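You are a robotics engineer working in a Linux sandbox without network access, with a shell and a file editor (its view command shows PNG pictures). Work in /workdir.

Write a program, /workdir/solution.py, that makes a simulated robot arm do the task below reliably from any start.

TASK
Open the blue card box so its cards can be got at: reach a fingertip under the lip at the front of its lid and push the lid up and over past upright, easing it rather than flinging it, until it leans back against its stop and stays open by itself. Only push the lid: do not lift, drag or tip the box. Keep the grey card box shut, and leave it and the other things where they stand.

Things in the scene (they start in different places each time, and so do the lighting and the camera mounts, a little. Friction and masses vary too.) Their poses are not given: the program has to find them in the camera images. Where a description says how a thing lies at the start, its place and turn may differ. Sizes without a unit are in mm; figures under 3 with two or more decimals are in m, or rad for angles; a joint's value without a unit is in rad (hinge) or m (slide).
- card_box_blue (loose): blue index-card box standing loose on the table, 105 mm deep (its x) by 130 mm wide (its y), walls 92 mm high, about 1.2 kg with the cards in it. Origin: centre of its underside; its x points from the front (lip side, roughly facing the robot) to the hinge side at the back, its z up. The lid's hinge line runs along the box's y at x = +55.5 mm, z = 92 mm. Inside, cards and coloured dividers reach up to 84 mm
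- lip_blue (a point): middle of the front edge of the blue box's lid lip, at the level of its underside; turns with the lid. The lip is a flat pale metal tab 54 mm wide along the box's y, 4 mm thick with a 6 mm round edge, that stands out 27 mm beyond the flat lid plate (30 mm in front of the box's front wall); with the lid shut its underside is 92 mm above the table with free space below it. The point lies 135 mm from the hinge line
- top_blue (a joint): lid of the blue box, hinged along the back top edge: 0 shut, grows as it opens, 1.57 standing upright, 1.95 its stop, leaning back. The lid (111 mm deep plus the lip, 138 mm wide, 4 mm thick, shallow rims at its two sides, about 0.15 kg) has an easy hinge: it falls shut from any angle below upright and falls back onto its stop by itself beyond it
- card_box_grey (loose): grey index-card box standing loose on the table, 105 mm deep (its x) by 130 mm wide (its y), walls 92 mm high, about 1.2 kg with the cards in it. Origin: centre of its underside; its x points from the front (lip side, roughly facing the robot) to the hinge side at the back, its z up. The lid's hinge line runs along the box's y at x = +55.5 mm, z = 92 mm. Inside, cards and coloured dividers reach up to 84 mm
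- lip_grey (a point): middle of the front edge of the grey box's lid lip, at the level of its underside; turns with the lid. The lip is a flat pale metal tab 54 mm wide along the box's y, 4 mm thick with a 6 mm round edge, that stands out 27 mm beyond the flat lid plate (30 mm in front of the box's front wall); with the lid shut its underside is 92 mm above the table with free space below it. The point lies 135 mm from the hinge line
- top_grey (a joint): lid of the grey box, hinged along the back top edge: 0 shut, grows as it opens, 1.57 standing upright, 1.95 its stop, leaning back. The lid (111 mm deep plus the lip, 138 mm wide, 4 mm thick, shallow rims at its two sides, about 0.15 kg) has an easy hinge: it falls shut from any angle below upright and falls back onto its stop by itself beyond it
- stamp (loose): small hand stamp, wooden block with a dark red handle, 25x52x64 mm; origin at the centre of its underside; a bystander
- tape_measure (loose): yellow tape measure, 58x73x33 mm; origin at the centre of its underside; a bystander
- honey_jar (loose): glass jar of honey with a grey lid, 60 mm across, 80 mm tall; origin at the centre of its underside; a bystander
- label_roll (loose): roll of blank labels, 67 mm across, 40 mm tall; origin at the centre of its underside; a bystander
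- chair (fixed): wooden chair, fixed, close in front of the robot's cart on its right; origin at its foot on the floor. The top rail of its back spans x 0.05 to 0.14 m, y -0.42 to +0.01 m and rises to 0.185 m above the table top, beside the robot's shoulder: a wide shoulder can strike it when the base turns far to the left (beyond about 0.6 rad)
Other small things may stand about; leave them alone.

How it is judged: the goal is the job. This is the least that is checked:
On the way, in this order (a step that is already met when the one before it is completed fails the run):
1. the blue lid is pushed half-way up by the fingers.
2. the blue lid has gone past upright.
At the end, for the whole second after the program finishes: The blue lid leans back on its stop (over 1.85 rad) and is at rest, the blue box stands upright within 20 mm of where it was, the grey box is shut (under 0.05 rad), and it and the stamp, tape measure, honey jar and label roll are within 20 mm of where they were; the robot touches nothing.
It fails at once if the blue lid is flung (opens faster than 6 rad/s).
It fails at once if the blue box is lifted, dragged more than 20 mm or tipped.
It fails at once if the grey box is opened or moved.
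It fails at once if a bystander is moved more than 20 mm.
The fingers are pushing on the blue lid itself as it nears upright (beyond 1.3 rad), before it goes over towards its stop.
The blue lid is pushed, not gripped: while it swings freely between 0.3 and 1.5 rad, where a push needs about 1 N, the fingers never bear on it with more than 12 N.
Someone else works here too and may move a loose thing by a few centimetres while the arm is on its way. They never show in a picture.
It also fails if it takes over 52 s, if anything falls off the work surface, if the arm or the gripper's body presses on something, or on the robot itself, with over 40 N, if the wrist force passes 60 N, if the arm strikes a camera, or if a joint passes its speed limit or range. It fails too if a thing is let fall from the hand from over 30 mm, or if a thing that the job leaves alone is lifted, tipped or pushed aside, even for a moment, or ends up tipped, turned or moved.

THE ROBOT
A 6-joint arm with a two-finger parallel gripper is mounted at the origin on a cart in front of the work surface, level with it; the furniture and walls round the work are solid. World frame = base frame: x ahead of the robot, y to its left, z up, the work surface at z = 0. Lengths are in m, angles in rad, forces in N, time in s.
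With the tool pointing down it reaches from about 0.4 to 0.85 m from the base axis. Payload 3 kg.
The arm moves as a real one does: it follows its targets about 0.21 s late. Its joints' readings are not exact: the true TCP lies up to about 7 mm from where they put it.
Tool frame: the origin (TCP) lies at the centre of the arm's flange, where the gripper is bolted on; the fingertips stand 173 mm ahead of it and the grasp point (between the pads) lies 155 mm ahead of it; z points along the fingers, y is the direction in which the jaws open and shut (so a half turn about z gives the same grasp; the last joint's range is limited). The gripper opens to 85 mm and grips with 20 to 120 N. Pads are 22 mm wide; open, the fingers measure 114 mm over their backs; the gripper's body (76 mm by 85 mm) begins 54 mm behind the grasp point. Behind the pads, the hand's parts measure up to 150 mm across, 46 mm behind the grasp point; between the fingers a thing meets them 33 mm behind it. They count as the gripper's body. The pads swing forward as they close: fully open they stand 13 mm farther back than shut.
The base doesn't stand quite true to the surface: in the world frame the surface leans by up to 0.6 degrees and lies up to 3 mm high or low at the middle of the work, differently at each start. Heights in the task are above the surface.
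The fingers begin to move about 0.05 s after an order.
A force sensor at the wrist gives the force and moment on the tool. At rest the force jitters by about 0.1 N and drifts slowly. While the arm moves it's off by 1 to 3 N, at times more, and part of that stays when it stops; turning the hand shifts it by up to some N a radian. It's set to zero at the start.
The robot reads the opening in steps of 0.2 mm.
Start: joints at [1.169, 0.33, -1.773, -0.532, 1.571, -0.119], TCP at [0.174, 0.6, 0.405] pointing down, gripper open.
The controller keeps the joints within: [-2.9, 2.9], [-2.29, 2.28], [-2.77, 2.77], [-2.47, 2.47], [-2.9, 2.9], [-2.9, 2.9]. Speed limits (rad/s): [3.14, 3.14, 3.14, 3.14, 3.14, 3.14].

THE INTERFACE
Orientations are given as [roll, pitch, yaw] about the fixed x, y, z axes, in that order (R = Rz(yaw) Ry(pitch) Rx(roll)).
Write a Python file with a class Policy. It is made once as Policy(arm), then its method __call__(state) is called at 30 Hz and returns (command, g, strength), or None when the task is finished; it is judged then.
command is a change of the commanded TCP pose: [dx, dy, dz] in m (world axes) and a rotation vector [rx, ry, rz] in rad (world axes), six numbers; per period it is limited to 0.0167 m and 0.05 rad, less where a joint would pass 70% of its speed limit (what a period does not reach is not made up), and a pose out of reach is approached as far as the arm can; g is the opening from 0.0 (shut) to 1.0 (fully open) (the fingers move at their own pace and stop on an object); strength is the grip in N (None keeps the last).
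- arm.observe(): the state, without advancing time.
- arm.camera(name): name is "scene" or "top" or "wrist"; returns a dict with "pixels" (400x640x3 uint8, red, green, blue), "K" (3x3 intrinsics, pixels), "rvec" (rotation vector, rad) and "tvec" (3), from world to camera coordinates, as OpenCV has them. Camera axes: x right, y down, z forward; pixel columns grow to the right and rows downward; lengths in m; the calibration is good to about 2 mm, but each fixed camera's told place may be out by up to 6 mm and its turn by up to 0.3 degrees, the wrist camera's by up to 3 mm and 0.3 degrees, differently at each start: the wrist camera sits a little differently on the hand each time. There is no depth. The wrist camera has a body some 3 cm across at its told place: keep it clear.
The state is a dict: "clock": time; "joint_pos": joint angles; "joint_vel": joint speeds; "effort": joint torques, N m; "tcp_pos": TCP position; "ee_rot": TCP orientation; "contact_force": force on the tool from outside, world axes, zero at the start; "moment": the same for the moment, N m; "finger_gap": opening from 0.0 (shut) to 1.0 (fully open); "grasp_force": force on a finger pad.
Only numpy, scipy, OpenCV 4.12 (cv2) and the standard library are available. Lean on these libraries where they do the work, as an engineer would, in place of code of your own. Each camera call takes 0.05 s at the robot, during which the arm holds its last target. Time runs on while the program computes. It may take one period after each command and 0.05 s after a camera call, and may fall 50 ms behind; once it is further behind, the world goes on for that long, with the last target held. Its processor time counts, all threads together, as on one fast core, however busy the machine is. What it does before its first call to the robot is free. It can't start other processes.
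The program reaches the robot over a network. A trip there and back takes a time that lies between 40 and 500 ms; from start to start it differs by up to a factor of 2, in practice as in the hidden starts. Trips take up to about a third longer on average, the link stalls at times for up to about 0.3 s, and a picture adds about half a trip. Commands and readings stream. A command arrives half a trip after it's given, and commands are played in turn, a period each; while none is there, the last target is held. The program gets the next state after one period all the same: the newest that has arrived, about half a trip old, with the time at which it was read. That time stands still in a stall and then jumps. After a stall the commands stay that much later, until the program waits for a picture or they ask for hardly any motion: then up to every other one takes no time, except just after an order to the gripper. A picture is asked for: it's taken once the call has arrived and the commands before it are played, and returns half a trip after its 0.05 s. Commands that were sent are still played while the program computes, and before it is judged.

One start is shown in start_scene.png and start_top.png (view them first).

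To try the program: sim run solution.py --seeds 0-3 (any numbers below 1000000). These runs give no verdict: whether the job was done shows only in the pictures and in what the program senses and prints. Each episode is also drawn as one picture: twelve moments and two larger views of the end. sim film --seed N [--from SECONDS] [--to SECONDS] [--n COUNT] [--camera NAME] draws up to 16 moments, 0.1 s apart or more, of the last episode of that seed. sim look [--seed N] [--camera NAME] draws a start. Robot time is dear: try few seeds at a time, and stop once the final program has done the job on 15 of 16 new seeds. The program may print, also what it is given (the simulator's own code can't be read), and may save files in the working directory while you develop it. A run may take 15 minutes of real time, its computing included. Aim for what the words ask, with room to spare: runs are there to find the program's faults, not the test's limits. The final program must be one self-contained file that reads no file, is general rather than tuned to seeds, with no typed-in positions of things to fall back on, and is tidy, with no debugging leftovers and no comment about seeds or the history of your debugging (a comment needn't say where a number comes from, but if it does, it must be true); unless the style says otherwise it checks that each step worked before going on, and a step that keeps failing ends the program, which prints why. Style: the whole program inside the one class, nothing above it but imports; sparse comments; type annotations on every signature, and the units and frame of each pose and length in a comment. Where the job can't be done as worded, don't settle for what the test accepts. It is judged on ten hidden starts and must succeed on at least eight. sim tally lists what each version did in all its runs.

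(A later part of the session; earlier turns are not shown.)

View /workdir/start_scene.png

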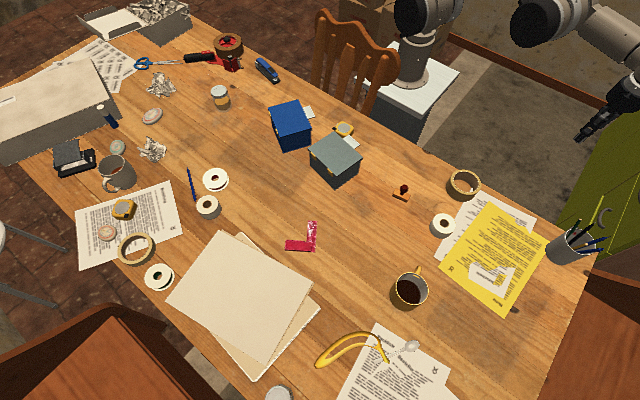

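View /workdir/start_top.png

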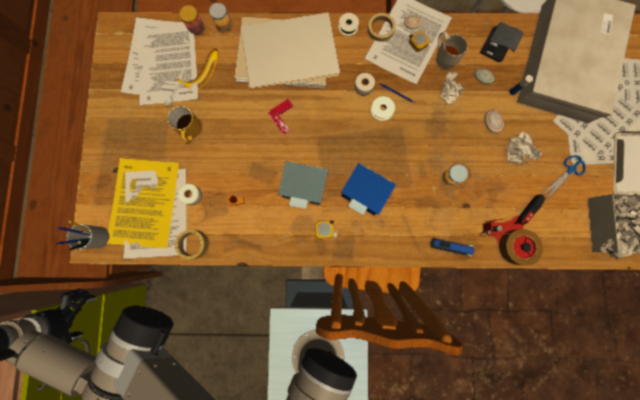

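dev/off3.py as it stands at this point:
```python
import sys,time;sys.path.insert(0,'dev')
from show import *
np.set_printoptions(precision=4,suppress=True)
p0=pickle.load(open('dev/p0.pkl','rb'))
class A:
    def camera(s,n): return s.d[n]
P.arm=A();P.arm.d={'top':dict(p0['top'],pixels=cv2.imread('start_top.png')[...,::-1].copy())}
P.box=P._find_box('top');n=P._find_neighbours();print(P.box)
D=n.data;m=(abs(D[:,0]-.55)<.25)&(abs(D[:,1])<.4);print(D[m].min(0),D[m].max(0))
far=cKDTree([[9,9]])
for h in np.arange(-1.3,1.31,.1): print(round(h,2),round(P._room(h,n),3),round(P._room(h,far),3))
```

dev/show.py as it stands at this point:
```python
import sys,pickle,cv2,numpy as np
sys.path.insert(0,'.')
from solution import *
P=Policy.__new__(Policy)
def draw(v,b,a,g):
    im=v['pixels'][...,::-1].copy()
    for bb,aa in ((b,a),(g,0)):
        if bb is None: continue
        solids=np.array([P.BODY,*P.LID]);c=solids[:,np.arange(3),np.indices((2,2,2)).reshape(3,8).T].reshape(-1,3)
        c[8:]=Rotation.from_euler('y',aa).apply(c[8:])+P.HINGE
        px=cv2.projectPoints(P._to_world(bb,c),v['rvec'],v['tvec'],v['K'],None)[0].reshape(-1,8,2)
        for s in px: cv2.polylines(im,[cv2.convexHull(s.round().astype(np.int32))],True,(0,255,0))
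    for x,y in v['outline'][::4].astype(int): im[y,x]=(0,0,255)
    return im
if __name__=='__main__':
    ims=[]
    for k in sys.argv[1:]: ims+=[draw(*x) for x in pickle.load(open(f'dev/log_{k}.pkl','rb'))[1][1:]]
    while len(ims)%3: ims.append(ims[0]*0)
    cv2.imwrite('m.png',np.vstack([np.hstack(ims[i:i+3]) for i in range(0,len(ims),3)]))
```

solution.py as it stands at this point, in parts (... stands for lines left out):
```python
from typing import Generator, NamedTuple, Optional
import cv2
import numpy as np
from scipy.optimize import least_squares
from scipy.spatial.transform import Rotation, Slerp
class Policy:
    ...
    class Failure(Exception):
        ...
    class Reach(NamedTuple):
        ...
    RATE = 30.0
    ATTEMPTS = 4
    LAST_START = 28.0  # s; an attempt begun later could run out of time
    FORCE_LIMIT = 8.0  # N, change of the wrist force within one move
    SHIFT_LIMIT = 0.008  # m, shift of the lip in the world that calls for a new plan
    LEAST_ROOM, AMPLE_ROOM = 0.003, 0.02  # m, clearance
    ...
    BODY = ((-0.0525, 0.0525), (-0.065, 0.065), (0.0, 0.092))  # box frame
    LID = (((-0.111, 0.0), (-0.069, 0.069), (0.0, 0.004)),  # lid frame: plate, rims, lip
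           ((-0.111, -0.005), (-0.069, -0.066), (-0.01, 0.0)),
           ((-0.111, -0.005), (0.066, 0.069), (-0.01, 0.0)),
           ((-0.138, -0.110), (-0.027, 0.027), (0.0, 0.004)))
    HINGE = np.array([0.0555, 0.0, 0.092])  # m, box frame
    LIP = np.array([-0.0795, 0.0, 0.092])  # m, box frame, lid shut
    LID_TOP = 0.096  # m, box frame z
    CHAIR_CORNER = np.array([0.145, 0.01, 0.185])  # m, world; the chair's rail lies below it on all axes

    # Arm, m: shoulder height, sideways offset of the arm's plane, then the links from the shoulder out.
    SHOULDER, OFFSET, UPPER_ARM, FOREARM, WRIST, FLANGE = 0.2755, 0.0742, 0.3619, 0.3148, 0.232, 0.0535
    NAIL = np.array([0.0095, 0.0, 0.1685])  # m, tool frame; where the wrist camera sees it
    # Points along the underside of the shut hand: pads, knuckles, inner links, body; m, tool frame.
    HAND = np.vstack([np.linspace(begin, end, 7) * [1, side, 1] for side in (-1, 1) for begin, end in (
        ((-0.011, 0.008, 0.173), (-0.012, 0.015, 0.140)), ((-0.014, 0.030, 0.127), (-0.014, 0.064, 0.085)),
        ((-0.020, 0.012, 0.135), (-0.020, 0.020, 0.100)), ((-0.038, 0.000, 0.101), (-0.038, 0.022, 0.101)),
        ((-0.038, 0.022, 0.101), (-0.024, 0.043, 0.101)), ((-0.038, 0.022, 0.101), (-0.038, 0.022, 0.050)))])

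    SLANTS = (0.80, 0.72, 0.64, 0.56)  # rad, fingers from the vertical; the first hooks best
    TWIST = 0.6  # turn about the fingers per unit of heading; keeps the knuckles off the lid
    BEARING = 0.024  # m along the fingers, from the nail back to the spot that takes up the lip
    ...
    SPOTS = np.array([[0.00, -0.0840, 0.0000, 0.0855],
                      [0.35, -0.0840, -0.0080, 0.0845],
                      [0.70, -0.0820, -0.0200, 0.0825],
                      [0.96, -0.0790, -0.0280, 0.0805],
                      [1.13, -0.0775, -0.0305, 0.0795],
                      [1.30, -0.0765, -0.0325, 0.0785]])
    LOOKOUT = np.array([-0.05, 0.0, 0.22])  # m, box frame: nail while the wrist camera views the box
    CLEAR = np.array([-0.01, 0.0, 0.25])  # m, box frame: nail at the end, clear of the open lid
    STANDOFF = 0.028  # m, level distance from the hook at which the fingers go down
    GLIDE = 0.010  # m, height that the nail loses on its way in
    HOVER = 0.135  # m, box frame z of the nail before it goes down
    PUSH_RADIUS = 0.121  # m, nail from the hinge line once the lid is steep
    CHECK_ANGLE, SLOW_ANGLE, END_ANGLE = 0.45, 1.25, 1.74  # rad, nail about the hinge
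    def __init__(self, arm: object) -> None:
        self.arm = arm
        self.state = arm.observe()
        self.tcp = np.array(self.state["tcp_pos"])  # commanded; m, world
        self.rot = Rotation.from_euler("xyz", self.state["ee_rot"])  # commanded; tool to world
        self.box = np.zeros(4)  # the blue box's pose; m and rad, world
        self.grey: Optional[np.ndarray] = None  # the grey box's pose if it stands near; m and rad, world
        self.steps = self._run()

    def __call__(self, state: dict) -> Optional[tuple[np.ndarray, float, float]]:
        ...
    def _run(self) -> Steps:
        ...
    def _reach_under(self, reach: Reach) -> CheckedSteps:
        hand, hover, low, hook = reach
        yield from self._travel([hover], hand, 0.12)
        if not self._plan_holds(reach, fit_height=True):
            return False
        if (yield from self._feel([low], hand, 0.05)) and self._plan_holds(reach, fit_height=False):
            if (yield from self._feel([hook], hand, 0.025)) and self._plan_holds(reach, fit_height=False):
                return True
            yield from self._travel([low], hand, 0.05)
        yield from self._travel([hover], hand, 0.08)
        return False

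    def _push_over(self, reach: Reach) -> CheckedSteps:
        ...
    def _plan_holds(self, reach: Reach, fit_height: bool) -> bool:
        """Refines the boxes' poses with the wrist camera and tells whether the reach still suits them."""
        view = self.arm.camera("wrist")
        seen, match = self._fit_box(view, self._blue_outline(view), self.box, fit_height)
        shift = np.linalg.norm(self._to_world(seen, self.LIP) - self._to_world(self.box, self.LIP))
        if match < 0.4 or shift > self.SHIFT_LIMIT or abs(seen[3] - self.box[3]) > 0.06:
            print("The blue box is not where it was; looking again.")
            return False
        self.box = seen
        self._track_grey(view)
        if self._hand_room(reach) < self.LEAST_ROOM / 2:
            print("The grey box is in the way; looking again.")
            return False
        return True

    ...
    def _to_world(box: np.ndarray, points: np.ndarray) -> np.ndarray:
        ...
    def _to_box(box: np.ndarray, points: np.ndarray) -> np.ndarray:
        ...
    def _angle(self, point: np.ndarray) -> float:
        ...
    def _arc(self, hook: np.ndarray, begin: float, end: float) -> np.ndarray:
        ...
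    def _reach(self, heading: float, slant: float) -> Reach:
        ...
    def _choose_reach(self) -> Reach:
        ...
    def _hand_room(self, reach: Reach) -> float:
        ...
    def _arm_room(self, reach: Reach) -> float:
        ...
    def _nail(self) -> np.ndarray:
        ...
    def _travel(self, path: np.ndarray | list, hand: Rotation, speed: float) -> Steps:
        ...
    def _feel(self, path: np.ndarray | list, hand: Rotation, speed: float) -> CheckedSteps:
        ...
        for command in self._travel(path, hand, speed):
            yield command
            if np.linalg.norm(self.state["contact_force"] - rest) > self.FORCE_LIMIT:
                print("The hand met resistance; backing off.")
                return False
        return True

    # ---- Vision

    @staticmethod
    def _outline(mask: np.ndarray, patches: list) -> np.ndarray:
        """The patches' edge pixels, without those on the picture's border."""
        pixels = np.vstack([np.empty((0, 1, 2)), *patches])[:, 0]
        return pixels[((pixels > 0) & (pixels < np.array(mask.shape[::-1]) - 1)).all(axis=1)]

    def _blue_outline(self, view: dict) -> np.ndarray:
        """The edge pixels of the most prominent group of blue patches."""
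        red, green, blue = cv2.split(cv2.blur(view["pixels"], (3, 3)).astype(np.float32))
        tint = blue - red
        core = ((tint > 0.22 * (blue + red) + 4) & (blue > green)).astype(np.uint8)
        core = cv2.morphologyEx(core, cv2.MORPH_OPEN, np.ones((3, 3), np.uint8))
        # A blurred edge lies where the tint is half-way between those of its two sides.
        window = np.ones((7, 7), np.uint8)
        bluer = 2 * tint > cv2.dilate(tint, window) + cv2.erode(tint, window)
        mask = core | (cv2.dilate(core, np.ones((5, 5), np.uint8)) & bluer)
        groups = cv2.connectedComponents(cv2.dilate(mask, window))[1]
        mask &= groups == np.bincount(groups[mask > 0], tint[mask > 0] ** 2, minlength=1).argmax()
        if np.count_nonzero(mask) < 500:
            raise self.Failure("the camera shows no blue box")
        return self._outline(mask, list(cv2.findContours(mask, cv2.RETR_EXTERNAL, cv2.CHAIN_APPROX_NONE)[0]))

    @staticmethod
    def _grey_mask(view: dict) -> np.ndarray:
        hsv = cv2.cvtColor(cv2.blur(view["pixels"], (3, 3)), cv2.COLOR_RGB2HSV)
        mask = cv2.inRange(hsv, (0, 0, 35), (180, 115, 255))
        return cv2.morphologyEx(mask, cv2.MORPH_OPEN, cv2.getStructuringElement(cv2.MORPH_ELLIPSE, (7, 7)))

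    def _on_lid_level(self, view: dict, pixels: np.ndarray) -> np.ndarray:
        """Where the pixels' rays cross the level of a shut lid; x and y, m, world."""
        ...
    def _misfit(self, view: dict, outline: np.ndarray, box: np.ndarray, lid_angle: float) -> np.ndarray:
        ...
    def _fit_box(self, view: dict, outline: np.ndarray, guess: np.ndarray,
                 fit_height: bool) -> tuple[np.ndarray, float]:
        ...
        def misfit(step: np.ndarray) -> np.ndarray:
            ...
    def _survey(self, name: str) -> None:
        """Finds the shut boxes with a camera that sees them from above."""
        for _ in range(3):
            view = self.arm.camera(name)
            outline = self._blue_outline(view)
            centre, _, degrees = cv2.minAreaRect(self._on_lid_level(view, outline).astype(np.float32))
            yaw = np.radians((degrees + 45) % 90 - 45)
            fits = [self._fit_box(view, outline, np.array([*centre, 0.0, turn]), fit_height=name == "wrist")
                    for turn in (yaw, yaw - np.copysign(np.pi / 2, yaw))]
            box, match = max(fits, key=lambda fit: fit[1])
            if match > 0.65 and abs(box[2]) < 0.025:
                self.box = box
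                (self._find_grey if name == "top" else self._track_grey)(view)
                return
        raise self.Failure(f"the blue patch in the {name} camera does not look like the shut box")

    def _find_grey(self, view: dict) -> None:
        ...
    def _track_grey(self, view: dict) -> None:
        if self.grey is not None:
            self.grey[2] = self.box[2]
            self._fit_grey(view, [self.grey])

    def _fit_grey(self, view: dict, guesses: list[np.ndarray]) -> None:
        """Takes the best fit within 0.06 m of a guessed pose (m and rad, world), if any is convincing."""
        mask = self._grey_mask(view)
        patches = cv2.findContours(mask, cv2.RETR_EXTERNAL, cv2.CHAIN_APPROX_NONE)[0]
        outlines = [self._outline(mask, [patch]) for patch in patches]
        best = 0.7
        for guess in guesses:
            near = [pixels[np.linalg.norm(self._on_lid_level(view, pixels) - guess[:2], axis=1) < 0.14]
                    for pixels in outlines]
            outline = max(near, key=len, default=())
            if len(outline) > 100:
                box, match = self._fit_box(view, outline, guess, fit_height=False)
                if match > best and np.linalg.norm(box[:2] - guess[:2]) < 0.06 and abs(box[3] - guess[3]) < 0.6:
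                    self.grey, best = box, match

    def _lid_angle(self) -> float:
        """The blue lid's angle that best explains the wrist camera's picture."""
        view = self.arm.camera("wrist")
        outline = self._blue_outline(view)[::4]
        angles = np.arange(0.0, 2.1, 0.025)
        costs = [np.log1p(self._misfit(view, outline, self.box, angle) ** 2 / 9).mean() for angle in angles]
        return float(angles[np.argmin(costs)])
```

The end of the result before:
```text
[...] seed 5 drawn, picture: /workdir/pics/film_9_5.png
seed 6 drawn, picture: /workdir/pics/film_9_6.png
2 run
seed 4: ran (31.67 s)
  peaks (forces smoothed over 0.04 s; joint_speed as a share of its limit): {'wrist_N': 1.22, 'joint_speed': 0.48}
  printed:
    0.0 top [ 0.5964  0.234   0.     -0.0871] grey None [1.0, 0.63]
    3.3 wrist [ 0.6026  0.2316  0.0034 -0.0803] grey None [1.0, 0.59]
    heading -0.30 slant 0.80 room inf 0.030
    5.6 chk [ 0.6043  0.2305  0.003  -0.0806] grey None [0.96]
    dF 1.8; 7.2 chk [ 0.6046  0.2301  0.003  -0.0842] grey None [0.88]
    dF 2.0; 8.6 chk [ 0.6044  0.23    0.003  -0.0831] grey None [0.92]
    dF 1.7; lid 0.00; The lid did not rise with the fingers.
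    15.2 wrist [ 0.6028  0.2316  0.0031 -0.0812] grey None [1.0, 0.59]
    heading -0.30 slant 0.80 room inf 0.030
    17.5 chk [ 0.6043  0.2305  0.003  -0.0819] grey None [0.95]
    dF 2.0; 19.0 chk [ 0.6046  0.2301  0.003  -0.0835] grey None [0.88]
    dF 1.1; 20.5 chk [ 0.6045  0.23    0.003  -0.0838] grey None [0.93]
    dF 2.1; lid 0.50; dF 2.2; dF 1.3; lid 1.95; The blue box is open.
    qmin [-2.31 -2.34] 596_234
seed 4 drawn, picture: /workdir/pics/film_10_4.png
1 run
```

```bash
cd /workdir; python3 dev/show.py 620_-214; sim film --seed 5 --from 15.8 --to 17.3 --n 16 --camera wrist
python3 - <<'E'
import sys,glob;sys.path.insert(0,'dev')
from show import *
for f in sorted(glob.glob('dev/log_*.pkl')):
    l,V=pickle.load(open(f,'rb'))
    if len(V[0])<4: continue
    o=[]
    for v,b,a,g in V[:3]:
        for bb in (b,g):
            if bb is None: continue
            x,y=cv2.projectPoints(bb[:3]+[0,0,.096],v['rvec'],v['tvec'],v['K'],None)[0][0,0].astype(int)
            if 3<x<636 and 3<y<396:
                r,gg,bl=v['pixels'][y-3:y+3,x-3:x+3].mean((0,1));o.append(('B' if bb is b else 'G')+f"{(bl-r-4)/(bl+r):.2f}")
    print(f,o)
E
```

View /workdir/m.png

```text
picture: /workdir/pics/part_1_5.png
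dev/log_503_143.pkl ['B0.70', 'B0.77', 'B0.75']
dev/log_546_-308.pkl ['B0.61', 'G0.01', 'B0.68', 'B0.63', 'G-0.11']
dev/log_574_92.pkl ['B0.47', 'G0.08', 'B0.73', 'B0.72']
dev/log_596_234.pkl ['B0.70', 'B0.76', 'B0.75']
dev/log_609_-113.pkl ['B0.71', 'G0.12', 'B0.75', 'B0.75', 'G0.10']
dev/log_620_-214.pkl ['B0.71', 'G0.11', 'B0.77', 'B0.77']
```

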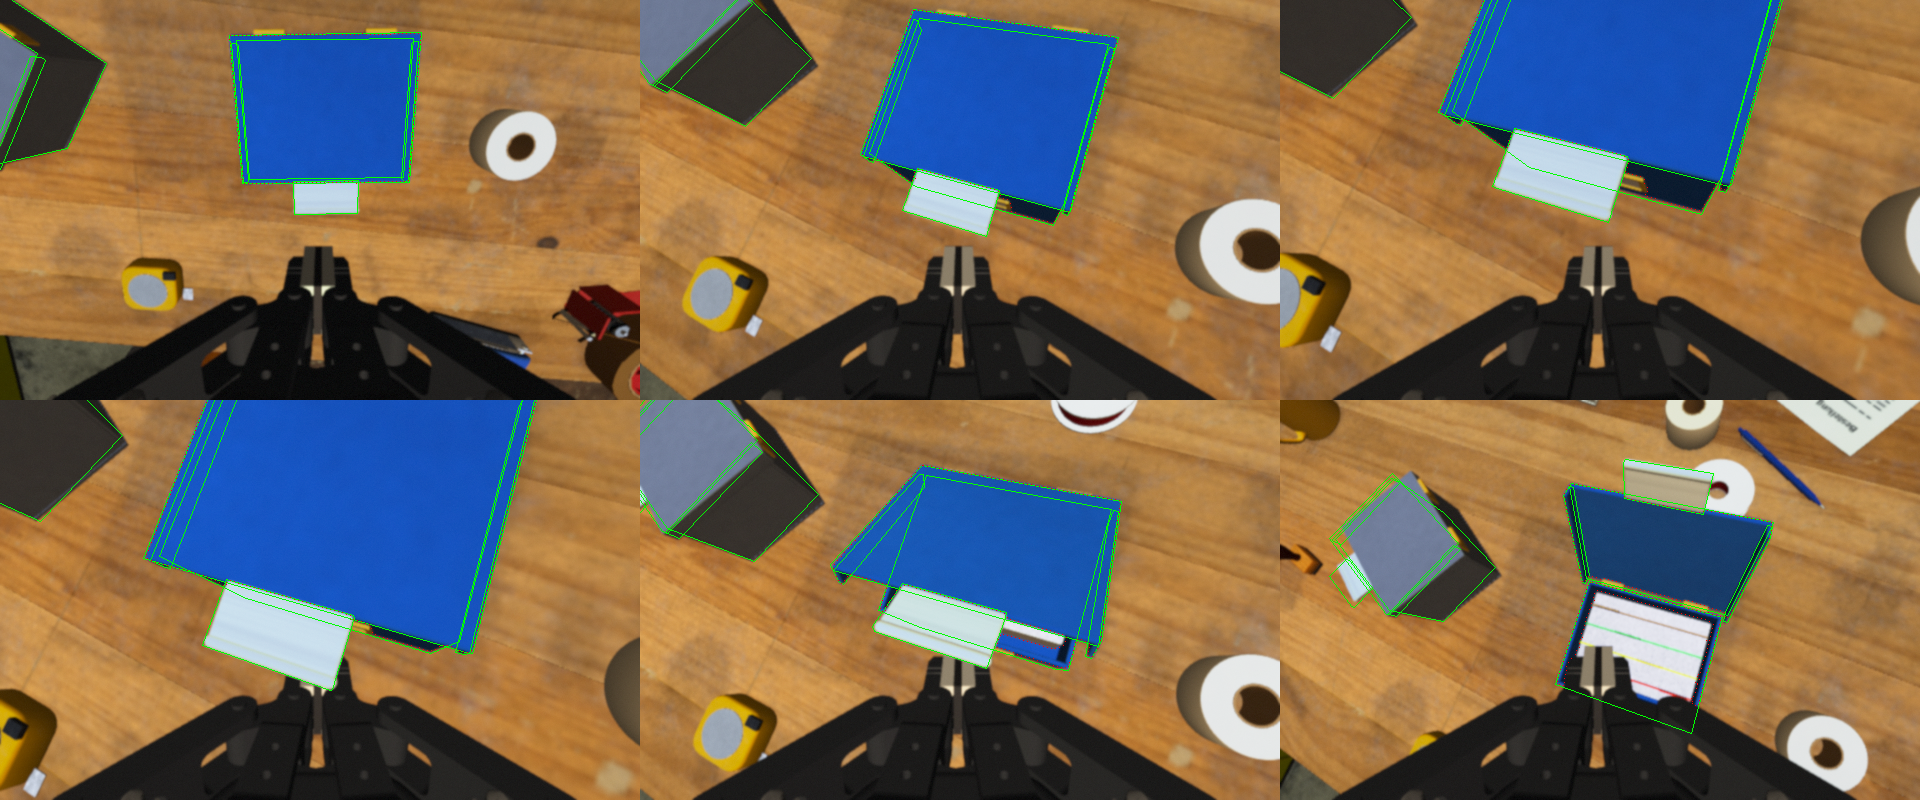

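```bash
cd /workdir; python3 - <<'E'
s=open('/workdir/solution.py').read()
def rep(a,b):
    global s
    assert a in s,a
    s=s.replace(a,b)
rep("NAIL = np.array([0.0095, 0.0, 0.1685])  # m, tool frame; where the wrist camera sees it",
'''NAIL = np.array([0.010, 0.0, 0.170])  # m, tool frame
    # Right half of the shut fingertips' outline in the wrist picture; pixels from the nail.
    FINGERTIP = np.array([[0, 0], [14, 0], [15, 11], [24, 11], [30, 17], [33, 40]])''')
rep('''        self.steps = self._run()
''','''        self.camera_shift = np.zeros(3)  # correction of the wrist camera's tvec; m, camera frame
        self.steps = self._run()
''')
rep('view = self.arm.camera("wrist")','view = self._wrist_view()')
rep('''            view = self.arm.camera(name)
''','''            view = self._wrist_view(calibrate=True) if name == "wrist" else self.arm.camera(name)
''')
rep('''    # ---- Vision

''','''    # ---- Vision

    def _wrist_view(self, calibrate: bool = False) -> dict:
        view = self.arm.camera("wrist")
        if calibrate:
            self.camera_shift = self._mount_error(view)
        return dict(view, tvec=view["tvec"] + self.camera_shift)

    def _mount_error(self, view: dict) -> np.ndarray:
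        """How far from its expected place the resting hand's nail is seen; m, camera frame."""
        rot = Rotation.from_euler("xyz", self.state["ee_rot"])
        nail = cv2.Rodrigues(view["rvec"])[0] @ (self.state["tcp_pos"] + rot.apply(self.NAIL)) + view["tvec"]
        expected = (view["K"] @ nail)[:2] / nail[2]
        picture = view["pixels"].astype(np.float32)
        edges = np.sqrt(np.hypot(cv2.Sobel(picture, -1, 1, 0), cv2.Sobel(picture, -1, 0, 1)).sum(axis=2))
        half, height = self.FINGERTIP[-1]
        template = np.zeros((height + 1, 2 * half + 1), np.float32)
        cv2.polylines(template, [np.int32(self.FINGERTIP * [side, 1] + [half, 0]) for side in (-1, 1)], False, 1.0)
        play = 12  # pixels
        left, top = np.round(expected).astype(int) - [half + play, play]
        window = edges[top:top + height + 1 + 2 * play, left:left + 2 * (half + play) + 1]
        best = cv2.minMaxLoc(cv2.matchTemplate(window, template, cv2.TM_CCORR))[3]
        seen = np.add(best, [left + half, top])
        return np.r_[(seen - expected) * nail[2] / view["K"][0, 0], 0.0]

''')
rep('''        self.box = seen
        self._track_grey''','''        if self.grey is not None:
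            self.grey[:3] += seen[:3] - self.box[:3]  # so small a shift is the arm's error, common to both boxes
        self.box = seen
        self._track_grey''')
rep("best = 0.7\n","best = 0.5 if self.grey is None else 0.7\n")
rep("axis=1) < 0.14]","axis=1) < 0.18]")
open('/workdir/solution.py','w').write(s)
E
python3 - <<'E'
import sys,glob;sys.path.insert(0,'dev')
from show import *
for f in sorted(glob.glob('dev/log_*.pkl')):
    l,V=pickle.load(open(f,'rb'));st=l[-1][0];P.state=st;last=V[-1][0]
    print(f,[(1e3*P._mount_error(dict(last,pixels=x[0]['pixels'])))[:2].round(1).tolist() for x in V if x[0]['K'][0,2]>320])
E
```

View /workdir/pics/part_1_5.png

```text
dev/log_503_143.pkl [[-0.9, 1.3], [-0.9, 1.3], [-0.9, 1.3], [-1.4, 1.3], [-0.9, 0.9], [-0.9, 1.3]]
dev/log_546_-308.pkl [[-0.6, 0.4], [-0.6, 0.4], [-0.6, 0.4], [-0.1, 0.9], [-0.6, 0.4], [-0.6, 0.4]]
dev/log_574_92.pkl [[0.4, 1.3], [0.4, 1.3], [0.4, 1.3], [0.9, 1.3], [0.4, 1.3], [0.4, 1.3]]
dev/log_596_234.pkl [[-0.2, -1.1], [-0.2, -1.1], [-0.2, -1.1], [1.2, 4.6], [-0.2, -1.1], [-0.2, -1.1], [-0.2, -1.1], [-0.2, -1.1], [1.2, 4.1], [5.5, 5.5], [-0.2, -1.1]]
dev/log_609_-113.pkl [[0.8, 0.4], [0.8, 0.4], [0.8, 0.4], [0.8, 0.4], [0.8, 0.4], [0.8, 0.4]]
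dev/log_620_-214.pkl [[0.3, -2.3], [0.3, -2.3], [0.3, -2.3], [0.3, -2.3], [0.3, -2.3], [0.3, -2.3]]
dev/log_639_53.pkl [[0.1, 2.9], [0.1, 2.9], [0.1, 2.9], [0.1, 2.9], [0.1, 2.4], [0.1, 2.9]]
```

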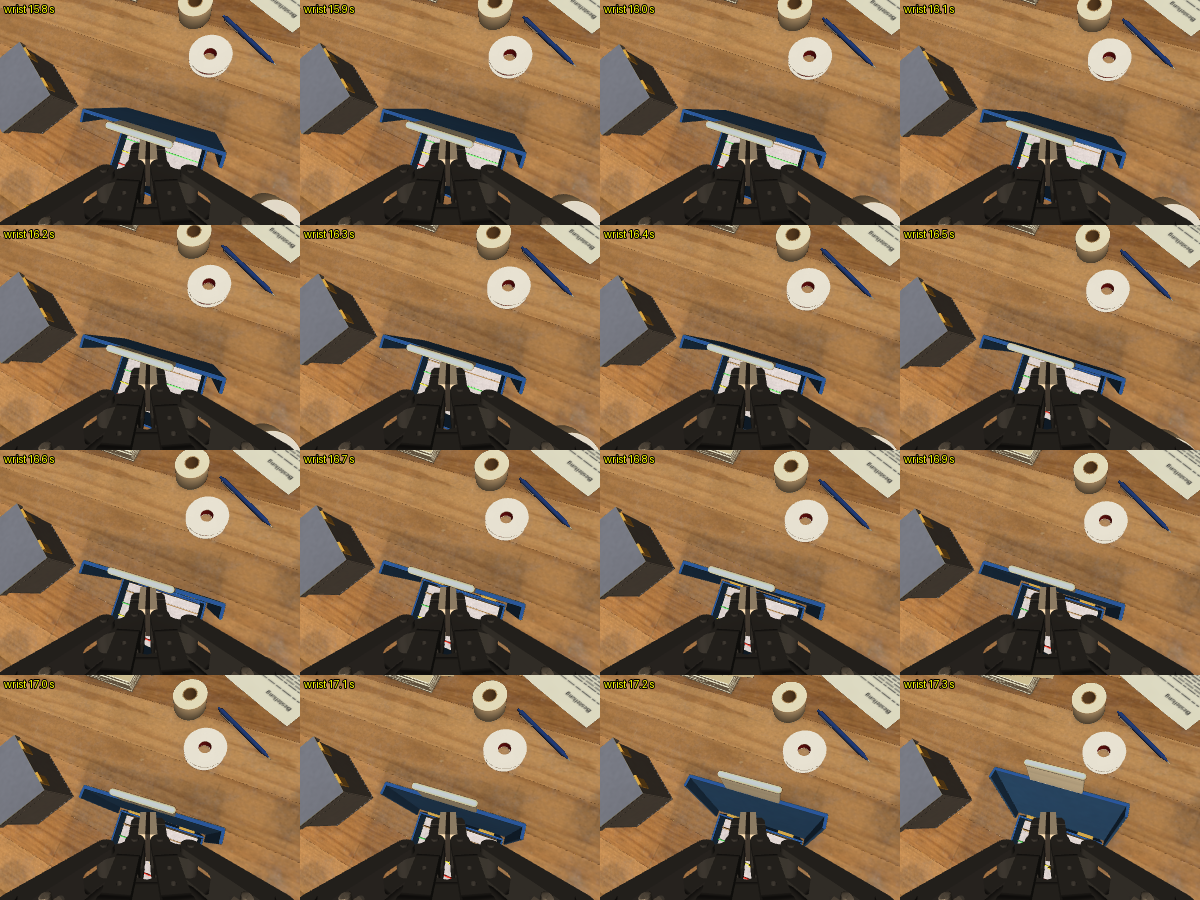

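```bash
cd /workdir; python3 - <<'E'
s=open('/workdir/solution.py').read()
def rep(a,b):
    global s
    assert a in s,a
    s=s.replace(a,b)
rep('''        rot = Rotation.from_euler("xyz", self.state["ee_rot"])
        nail = cv2.Rodrigues(view["rvec"])[0] @ (self.state["tcp_pos"] + rot.apply(self.NAIL)) + view["tvec"]
''','''        state = self.arm.observe()
        in_world = state["tcp_pos"] + Rotation.from_euler("xyz", state["ee_rot"]).apply(self.NAIL)
        nail = cv2.Rodrigues(view["rvec"])[0] @ in_world + view["tvec"]
''')
rep('''        if (yield from self._feel([low], hand, 0.05)) and self._plan_holds(reach, fit_height=False):
            if (yield from self._feel([hook], hand, 0.025)) and self._plan_holds(reach, fit_height=False):
                return True
''','''        if (yield from self._feel([low], hand, 0.05)):
            if (self._plan_holds(reach, fit_height=False) and (yield from self._feel([hook], hand, 0.025))
                    and self._plan_holds(reach, fit_height=False)):
                return True
''')
rep('''            print("The blue box is not where it was; looking again.")
''','''            print("The blue box is not where it was; looking again.")
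            if match > 0.65 and shift < 0.06:
                self.box = seen
''')
open('/workdir/solution.py','w').write(s)
E
cat solution.py dev/wrap.py > dev/t.py
for s in $(seq 20 69); do echo $s $(sim look --seed $s --camera top | cut -d' ' -f2); done > dev/looks.txt
python3 - <<'E'
import sys;sys.path.insert(0,'dev')
from show import *
np.set_printoptions(precision=3,suppress=True)
p0=pickle.load(open('dev/p0.pkl','rb'))
class A:
    def camera(s,n): return s.d[n]
P.arm=A()
for ln in open('dev/looks.txt'):
    k,f=ln.split();P.arm.d={'top':dict(p0['top'],pixels=cv2.imread(f)[...,::-1].copy())};P.grey=None
    try:
        P._survey('top');r=P._choose_reach();d=r.hand.apply([0,0,1])
        v=P.arm.d['top'];c=P._on_lid_level(v,cv2.connectedComponentsWithStats(cv2.erode(P._grey_mask(v),np.ones((19,19),np.uint8)))[3][1:]);c=c[(abs(c[:,0]-.58)<.15)&(abs(c[:,1])<.36)]
        print(k,P.box,P.grey if P.grey is not None else ('far',np.linalg.norm(c-P.box[:2],axis=1)),np.array([np.arctan2(d[1],d[0]),np.arccos(-d[2]),min(P._hand_room(r),1),P._arm_room(r)]))
    except P.Failure as e: print(k,e)
E
```

```text
20 [ 0.645 -0.165  0.     0.275] [0.515 0.111 0.    0.08 ] [0.65  0.8   0.236 0.03 ]
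21 [ 0.607  0.085  0.    -0.634] [ 0.637 -0.129  0.    -0.034] [-0.     0.8    0.192  0.035]
22 [ 0.578 -0.208  0.     0.087] [0.499 0.027 0.    0.107] [0.8   0.8   0.179 0.02 ]
23 [ 0.571  0.164  0.    -0.018] [ 0.63  -0.081  0.    -0.417] [-0.6    0.8    0.203  0.031]
24 [ 0.596 -0.123  0.    -0.177] [ 0.559  0.207  0.    -0.265] [-0.95   0.8    0.116  0.028]
25 [0.621 0.062 0.    0.134] [ 0.638 -0.162  0.     0.454] [-0.9    0.8    0.177  0.022]
26 [ 0.611  0.09   0.    -0.248] [ 0.549 -0.089  0.    -0.28 ] [-0.45   0.8    0.119  0.035]
27 [ 0.634 -0.036  0.    -0.354] [ 0.541  0.248  0.    -0.011] [-0.5    0.8    0.066  0.027]
28 [0.555 0.25  0.    0.24 ] ('far', array([0.51])) [-0.7    0.8    1.     0.029]
29 [0.542 0.156 0.    0.091] ('far', array([0.374])) [-0.85   0.8    1.     0.022]
30 [ 0.566  0.079  0.    -0.213] [ 0.588 -0.163  0.    -0.338] [-0.6    0.8    0.194  0.022]
31 [ 0.539 -0.234  0.    -0.019] [ 0.651 -0.014  0.    -0.002] [0.85  0.8   0.214 0.027]
32 [ 0.584 -0.084  0.    -0.262] [ 0.559  0.172  0.    -0.189] [-0.85   0.8    0.04   0.021]
33 [ 0.567 -0.184  0.     0.009] ('far', array([0.373])) [0.9  0.8  1.   0.02]
34 [ 0.594  0.103  0.    -0.029] [ 0.634 -0.189  0.     0.092] [-0.7    0.8    0.244  0.033]
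35 [ 0.548 -0.324  0.     0.243] ('far', array([0.385])) [0.5   0.8   1.    0.028]
36 [0.529 0.139 0.    0.346] [ 0.635 -0.112  0.     0.163] [1.1   0.8   0.092 0.029]
37 [ 0.563 -0.118  0.     0.11 ] [ 0.522  0.09   0.    -0.47 ] [0.9   0.8   0.154 0.023]
38 [ 0.57   0.015  0.    -0.036] [ 0.631 -0.306  0.     0.061] [-1.     0.8    0.285  0.02 ]
39 [ 0.601 -0.218  0.    -0.614] [ 0.66   0.105  0.    -0.404] [-0.55   0.8    0.115  0.034]
40 [ 0.644 -0.185  0.    -0.484] [ 0.589  0.093  0.    -0.407] [-0.5    0.8    0.049  0.023]
41 [0.549 0.214 0.    0.286] [ 0.56  -0.117  0.     0.517] [-0.85   0.8    0.253  0.028]
42 [ 0.635  0.06   0.    -0.313] [ 0.574 -0.176  0.     0.162] [-0.35   0.8    0.188  0.023]
43 [ 0.626  0.096  0.    -0.06 ] [ 0.593 -0.202  0.    -0.491] [-0.6    0.8    0.221  0.026]
44 [0.503 0.17  0.    0.409] ('far', array([0.373])) [1.1   0.8   1.    0.028]
45 [0.592 0.036 0.    0.018] [ 0.55  -0.221  0.     0.281] [-0.9    0.8    0.199  0.029]
46 [ 0.569  0.019  0.    -0.26 ] ('far', array([0.353])) [-0.7    0.8    1.     0.022]
47 [ 0.542  0.058  0.    -0.092] [ 0.569 -0.173  0.     0.011] [-1.     0.8    0.193  0.027]
48 [ 0.499  0.131  0.    -0.004] ('far', array([0.373])) [-1.     0.8    1.     0.023]
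49 [ 0.51   0.151  0.    -0.221] [ 0.559 -0.182  0.     0.329] [-0.6    0.8    0.308  0.026]
50 [0.568 0.192 0.    0.172] [ 0.64  -0.123  0.    -0.268] [-0.75   0.8    0.256  0.028]
51 [ 0.564 -0.187  0.    -0.071] [ 0.572  0.112  0.    -0.247] [1.    0.8   0.25  0.025]
52 [ 0.624 -0.143  0.    -0.197] [ 0.651  0.129  0.    -0.563] [-0.85   0.8    0.098  0.021]
53 [ 0.635 -0.137  0.     0.304] ('far', array([0.416])) [0.65  0.8   1.    0.026]
54 [ 0.521 -0.212  0.     0.202] [ 0.52   0.031  0.    -0.71 ] [0.6   0.8   0.192 0.024]
55 [ 0.628 -0.175  0.     0.051] ('far', array([0.386])) [0.9   0.8   1.    0.025]
56 [0.539 0.112 0.    0.439] [ 0.605 -0.179  0.     0.314] [0.95  0.8   0.081 0.031]
57 [ 0.632  0.053  0.    -0.085] [ 0.507 -0.157  0.     0.556] [-0.65   0.8    0.133  0.026]
58 [ 0.567 -0.255  0.    -0.373] ('far', array([0.451])) [-1.     0.8    1.     0.021]
59 [ 0.639 -0.139  0.    -0.007] [0.546 0.133 0.    0.041] [1.    0.8   0.214 0.029]
60 [ 0.558 -0.178  0.    -0.132] [0.541 0.014 0.    0.305] [1.05  0.8   0.12  0.021]
61 [ 0.559 -0.231  0.    -0.033] [0.551 0.104 0.    0.28 ] [0.9   0.8   0.264 0.027]
62 [ 0.64  -0.022  0.    -0.295] [0.542 0.271 0.    0.57 ] [-0.55   0.8    0.058  0.033]
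63 [ 0.609 -0.184  0.    -0.004] ('far', array([0.464])) [0.95  0.8   1.    0.021]
64 [ 0.536 -0.164  0.    -0.351] [0.581 0.126 0.    0.288] [-1.15   0.8    0.069  0.019]
65 [ 0.57  -0.268  0.    -0.101] ('far', array([0.525])) [0.95  0.8   1.    0.027]
66 [ 0.527 -0.095  0.    -0.189] [ 0.656  0.081  0.    -0.523] [1.2   0.8   0.199 0.022]
67 [ 0.55  -0.213  0.    -0.327] ('far', array([0.381])) [-1.2    0.8    1.     0.023]
68 [0.583 0.273 0.    0.254] ('far', array([0.447])) [-0.6    0.8    1.     0.023]
69 [0.624 0.222 0.    0.578] [ 0.602 -0.115  0.     0.01 ] [0.35  0.8   0.107 0.023]
```

```bash
cd /workdir; for s in 32 66 67 44; do sim run dev/t.py --seeds $s; done
```

```text
seed 32: ran (21.32 s, 0.12 s of it while the program computed)
  peaks (forces smoothed over 0.04 s; joint_speed as a share of its limit): {'wrist_N': 1.73, 'joint_speed': 0.38}
  printed:
    0.0 top [ 0.5785 -0.0965  0.     -0.2692] grey [ 0.5549  0.1635  0.     -0.1965] [1.0, 0.66, 1.0, 1.0]
    3.8 wrist [ 0.579  -0.1082  0.0066 -0.2793] grey [ 0.5561  0.1526  0.0066 -0.2106] [1.0, 0.59, 0.81]
    heading -0.90 slant 0.80 room 0.041 0.021
    6.5 chk [ 0.5784 -0.1063  0.0058 -0.2866] grey [ 0.5555  0.1545  0.0058 -0.2106] [0.95, 0.6]
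    dF 2.1; 8.2 chk [ 0.5775 -0.1065  0.0058 -0.2818] grey [ 0.5546  0.1543  0.0058 -0.2106] [0.86, 0.28]
    dF 1.0; 9.6 chk [ 0.5774 -0.1068  0.0058 -0.2889] grey [ 0.5545  0.154   0.0058 -0.2106] [0.88, 0.16]
    dF 2.0; lid 0.50; dF 2.2; dF 1.7; lid 1.95; The blue box is open.
    qmin [-2.49 -2.24] 578_-97
seed 32 drawn, picture: /workdir/pics/film_11_32.png
1 run
seed 66: ran (34.1 s, 0.42 s of it while the program computed)
  peaks (forces smoothed over 0.04 s; joint_speed as a share of its limit): {'wrist_N': 2.11, 'joint_speed': 0.25}
  printed:
    0.0 top [ 0.5164 -0.1133  0.     -0.1977] grey [ 0.6487  0.0672  0.     -0.5306] [1.0, 0.65, 1.0, 0.65]
    3.7 wrist [ 0.5227 -0.1143  0.     -0.2063] grey [ 0.6487  0.0672  0.     -0.5306] [1.0, 0.59, 0.66]
    heading 1.20 slant 0.80 room 0.200 0.026
    6.4 chk [ 0.5274 -0.1112 -0.0048 -0.2132] grey [ 0.6534  0.0703 -0.0048 -0.5306] [0.69, 0.62]
    dF 1.6; 8.1 chk [ 0.5279 -0.1085 -0.0048 -0.1934] grey [ 0.6539  0.073  -0.0048 -0.5306] [0.53]
    dF 1.4; The blue box is not where it was; looking again.
    9.6 chk [ 0.5279 -0.1085 -0.0048 -0.1934] grey [ 0.6539  0.073  -0.0048 -0.5306] [0.53]
    14.2 wrist [ 0.5234 -0.1137 -0.0007 -0.2051] grey [ 0.6554  0.0703 -0.0007 -0.5392] [1.0, 0.59, 0.74]
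    heading 1.20 slant 0.80 room 0.206 0.025
    16.9 chk [ 0.5268 -0.1112 -0.0034 -0.2121] grey [ 0.6588  0.0727 -0.0034 -0.5392] [0.7, 0.61]
    dF 1.9; 18.6 chk [ 0.5287 -0.1086 -0.0034 -0.1757] grey [ 0.6606  0.0753 -0.0034 -0.5392] [0.52]
    dF 1.4; The blue box is not where it was; looking again.
    20.1 chk [ 0.5287 -0.1086 -0.0034 -0.1757] grey [ 0.6606  0.0753 -0.0034 -0.5392] [0.58]
    24.7 wrist [ 0.5233 -0.1137 -0.0006 -0.2062] grey [ 0.6553  0.0702 -0.0006 -0.5385] [1.0, 0.6, 0.78]
    heading 1.20 slant 0.80 room 0.206 0.025
    27.3 chk [ 0.5274 -0.1106 -0.0041 -0.2116] grey [ 0.6595  0.0733 -0.0041 -0.5385] [0.7, 0.61]
    dF 1.6; 29.0 chk [ 0.5281 -0.1079 -0.0041 -0.1879] grey [ 0.6602  0.076  -0.0041 -0.5385] [0.54]
    dF 1.3; The blue box is not where it was; looking again.
    30.5 chk [ 0.5281 -0.1079 -0.0041 -0.1879] grey [ 0.6602  0.076  -0.0041 -0.5385] [0.56]
    Stopped: no time is left for another attempt.
    qmin [-2.58 -1.38] 516_-113
seed 66 drawn, picture: /workdir/pics/film_12_66.png
1 run
seed 67: ran (21.47 s, 0.1 s of it while the program computed)
  peaks (forces smoothed over 0.04 s; joint_speed as a share of its limit): {'wrist_N': 1.77, 'joint_speed': 0.24}
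  printed:
    0.0 top [ 0.5532 -0.2232  0.     -0.3017] grey None [1.0, 0.57]
    3.9 wrist [ 0.5504 -0.2261  0.0009 -0.3033] grey None [1.0, 0.59]
    heading 1.15 slant 0.80 room inf 0.020
    6.6 chk [ 0.5516 -0.2274  0.0009 -0.3011] grey None [0.95]
    dF 1.4; 8.3 chk [ 0.5516 -0.2272  0.0009 -0.3014] grey None [0.9]
    dF 1.2; 9.8 chk [ 0.5509 -0.2269  0.0009 -0.3029] grey None [0.98]
    dF 2.4; lid 0.50; dF 2.5; dF 1.6; lid 1.95; The blue box is open.
    qmin [-2.37 -1.23] 553_-223
seed 67 drawn, picture: /workdir/pics/film_13_67.png
1 run
seed 44: ran (20.52 s, 0.07 s of it while the program computed)
  peaks (forces smoothed over 0.04 s; joint_speed as a share of its limit): {'wrist_N': 1.44, 'joint_speed': 0.25}
  printed:
    0.0 top [0.4989 0.1651 0.     0.3969] grey None [1.0, 0.6]
    2.6 wrist [0.4987 0.1644 0.0015 0.3953] grey None [1.0, 0.59]
    heading 1.10 slant 0.80 room inf 0.028
    5.3 chk [0.5006 0.1613 0.001  0.404 ] grey None [0.95]
    dF 2.2; 7.0 chk [0.5003 0.1615 0.001  0.4011] grey None [0.87]
    dF 1.4; 8.7 chk [0.4996 0.1612 0.001  0.3956] grey None [0.94]
    dF 2.3; lid 0.50; dF 2.8; dF 1.3; lid 1.95; The blue box is open.
    qmin [-2.59 -1.38] 499_165
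seed 44 drawn, picture: /workdir/pics/film_14_44.png
1 run
```

```bash
cd /workdir; sed -i 's/im\[y,x\]=(0,0,255)/cv2.circle(im,(x,y),1,(0,0,255))/' dev/show.py; python3 dev/show.py 516_-113; python3 -c "
import cv2,pickle;cv2.imwrite('m.png',cv2.imread('m.png')[:800])
V=pickle.load(open('dev/log_516_-113.pkl','rb'))[1];print(V[3][0]['pixels'][150,400:600:10])"
```

View /workdir/m.png

```text
[[ 22  69 150]
 [ 23  71 152]
 [ 23  72 152]
 [ 22  73 151]
 [ 21  59 106]
 [ 17  29  46]
 [ 17  26  43]
 [ 18  25  41]
 [ 19  27  39]
 [ 22  28  38]
 [ 49  47  61]
 [157 110  66]
 [150 100  48]
 [143  94  49]
 [144  98  57]
 [140  92  41]
 [149  98  44]
 [151  98  46]
 [157 103  48]
 [152 102  53]]
```

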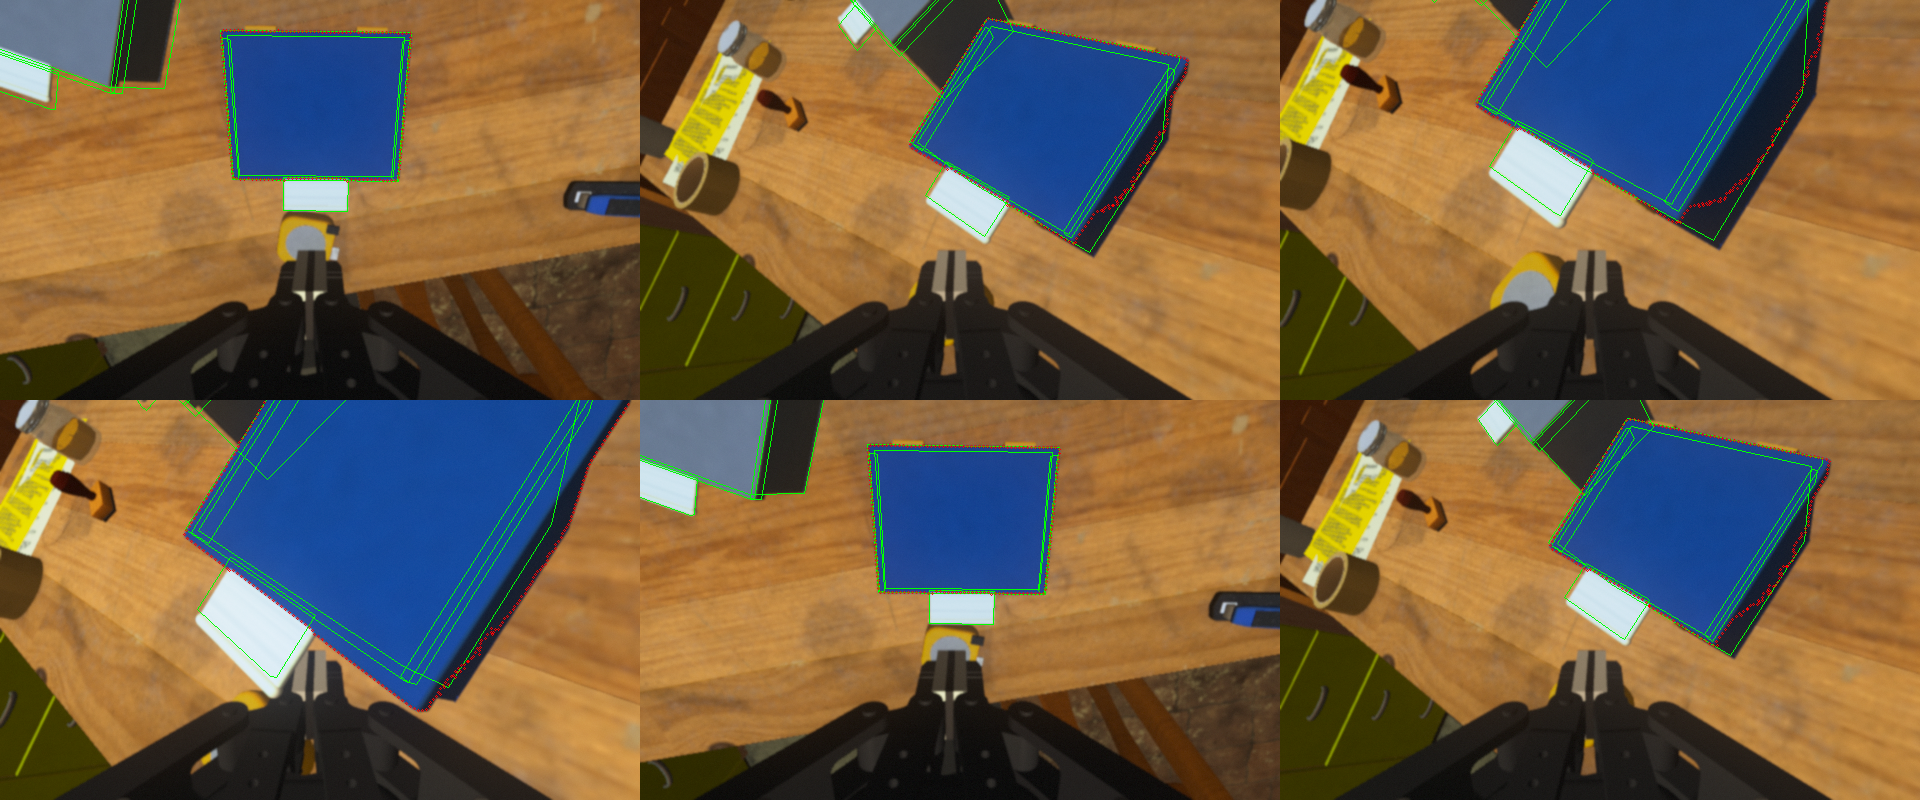

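```bash
cd /workdir; python3 - <<'E'
s=open('/workdir/solution.py').read()
def rep(a,b):
    global s
    assert a in s,a
    s=s.replace(a,b)
rep('''        bluer = 2 * tint > cv2.dilate(tint, window) + cv2.erode(tint, window)
        mask = core | (cv2.dilate(core, np.ones((5, 5), np.uint8)) & bluer)
''','''        most, least = cv2.dilate(tint, window), cv2.erode(tint, window)
        mask = core | (cv2.dilate(core, np.ones((5, 5), np.uint8)) & (2 * tint > most + least))
''')
rep('''        if np.count_nonzero(mask) < 500:
            raise self.Failure("the camera shows no blue box")
        return self._outline(mask, list(cv2.findContours(mask, cv2.RETR_EXTERNAL, cv2.CHAIN_APPROX_NONE)[0]))
''','''        outline = self._outline(mask, list(cv2.findContours(mask, cv2.RETR_EXTERNAL, cv2.CHAIN_APPROX_NONE)[0]))
        # Glare fades the blue of the shaded walls, so the patch can end where there is no edge.
        columns, rows = outline.astype(int).T
        outline = outline[(most - least)[rows, columns] > 50]
        if len(outline) < 80:
            raise self.Failure("the camera shows no blue box")
        return outline
''')
open('/workdir/solution.py','w').write(s)
E
cat > dev/reg.py <<'E'
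import sys,glob;sys.path.insert(0,'dev')
from show import *
np.set_printoptions(precision=1,suppress=True)
for haze,gain in ((0,1),(.1,1),(.05,.7)):
  print('haze',haze,gain)
  for f in sorted(glob.glob('dev/log_*.pkl')):
    l,V=pickle.load(open(f,'rb'))
    if len(V[0])<4: continue
    b0=V[1][1];b=b0;o=[]
    for i,(v,_,a,g) in enumerate(V[:7]):
        px=v['pixels'].astype(np.float32);v=dict(v,pixels=(gain*((1-haze)*px+haze*np.array([200,150,100]))).astype(np.uint8));ol=P._blue_outline(v)
        if i==0: o.append(f"top {len(ol)} {P._fit_box(v,ol,b,False)[1]:.2f}")
        elif i<5:
            b,m=P._fit_box(v,ol,b,i<3);o.append(f"{1e3*(P._to_world(b,P.LIP)-P._to_world(b0,P.LIP))} {m:.2f}")
        else:
            P.box=b;P._wrist_view=lambda:v;o.append(f"{P._lid_angle():.2f}")
    print(f[8:-4],' | '.join(o))
E
python3 dev/reg.py
```

```text
haze 0 1
499_165 top 143 1.00 | [-0. -0.  0.] 1.00 | [ 2.1 -3.8 -0.5] 0.95 | [ 1.7 -3.4 -0.5] 0.87 | [ 0.9 -3.2 -0.5] 0.94 | 0.50 | 1.95
503_143 top 149 1.00 | [-0. -0.  0.] 1.00 | [-0.2  1.  -2.3] 0.96 | [-0.3  0.4 -2.3] 0.91 | [-0.4  0.6 -2.3] 0.99 | 0.48 | 1.95
516_-113 top 147 1.00 | [-0. -0. -0.] 1.00 | [ 0.5 -1.2 -0.4] 0.86 | [ 0.  -1.5 -0.4] 0.77 | [-0.3 -1.7 -0.4] 0.88 | 0.00 | 0.03
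546_-308 top 152 0.99 | [-0.  0.  0.] 1.00 | [-1.  -2.3  0.2] 0.95 | [-0.8 -2.9  0.2] 0.84 | [-1.8 -1.9  0.2] 0.96 | 0.50 | 1.95
553_-223 top 148 1.00 | [ 0. -0. -0.] 1.00 | [ 1.1 -1.5 -0. ] 0.95 | [ 1.1 -1.2 -0. ] 0.90 | [ 0.5 -0.9 -0. ] 0.98 | 0.50 | 1.95
574_92 top 145 1.00 | [-0.  0.  0.] 1.00 | [ 0.1 -2.1  0.3] 0.97 | [-0.2 -2.   0.3] 0.93 | [-0.5 -2.5  0.3] 1.00 | 0.53 | 1.95
578_-97 top 143 1.00 | [-0.  0.  0.] 1.00 | [-0.3  2.4 -0.9] 0.95 | [-0.4  2.  -0.9] 0.82 | [-1.3  2.1 -0.9] 0.88 | 0.50 | 1.95
596_234 top 151 1.00 | [-0. -0.  0.] 1.00 | [ 1.8 -1.1 -0.5] 0.97 | [ 2.1 -1.2 -0.5] 0.95 | [ 1.9 -1.3 -0.5] 0.96 | 0.00 | 0.03
609_-113 top 148 1.00 | [-0. -0.  0.] 1.00 | [-0.  -2.2 -0.3] 0.91 | [-0.8 -1.8 -0.3] 0.85 | [-1.  -2.  -0.3] 0.86 | 0.50 | 1.98
620_-214 top 149 0.99 | [-0.  0.  0.] 1.00 | [0.1 0.  2. ] 0.97 | [-0.6  0.1  2. ] 0.93 | [-0.7  0.3  2. ] 0.95 | 0.53 | 1.95
haze 0.1 1
499_165 top 143 1.00 | [ 0. -0. -0.] 1.00 | [ 2.2 -3.7 -0.6] 0.95 | [ 1.6 -3.3 -0.6] 0.81 | [ 0.9 -3.1 -0.6] 0.94 | 0.50 | 1.95
503_143 top 148 1.00 | [-0.1  0.1  0.2] 1.00 | [ 0.2  0.4 -2.8] 0.74 | [-0.  -0.6 -2.8] 0.65 | [-0.2 -0.5 -2.8] 0.96 | 0.48 | 1.95
516_-113 top 145 1.00 | [ 0.   0.1 -0.1] 1.00 | [ 1.  -0.8 -1.1] 0.71 | [ 0.4 -0.3 -1.1] 0.46 | [-0.2 -0.4 -1.1] 0.63 | 0.00 | 0.03
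546_-308 top 151 0.99 | [ 0. -0.  0.] 1.00 | [-1.2 -2.5  0.3] 0.70 | [-1.8 -2.1  0.3] 0.74 | [-1.9 -1.8  0.3] 0.93 | 0.50 | 1.95
553_-223 top 147 1.00 | [-0.  -0.1 -0.1] 1.00 | [ 1.2 -1.4 -0.1] 0.92 | [ 1.  -0.8 -0.1] 0.83 | [ 0.6 -0.8 -0.1] 0.98 | 0.50 | 1.95
574_92 top 145 1.00 | [0. 0. 0.] 1.00 | [ 0.2 -2.   0.1] 0.96 | [-0.3 -1.7  0.1] 0.82 | [-0.5 -2.5  0.1] 1.00 | 0.53 | 1.95
578_-97 top 144 1.00 | [ 0.  -0.1 -0. ] 1.00 | [-0.1  1.5 -1.7] 0.72 | [-1.4  1.3 -1.7] 0.54 | [-1.8  0.2 -1.7] 0.65 | 0.50 | 1.98
596_234 top 151 1.00 | [-0.  -0.1 -0. ] 1.00 | [ 1.8 -1.3 -0.5] 0.84 | [ 2.3 -1.4 -0.5] 0.82 | [ 2.1 -1.5 -0.5] 0.86 | 0.00 | 0.05
Traceback (most recent call last):
  File "/workdir/dev/reg.py", line 11, in <module>
    px=v['pixels'].astype(np.float32);v=dict(v,pixels=(gain*((1-haze)*px+haze*np.array([200,150,100]))).astype(np.uint8));ol=P._blue_outline(v)
                                                                                                                             ~~~~~~~~~~~~~~~^^^
  File "/workdir/solution.py", line 331, in _blue_outline
    raise self.Failure("the camera shows no blue box")
solution.Policy.Failure: the camera shows no blue box
```

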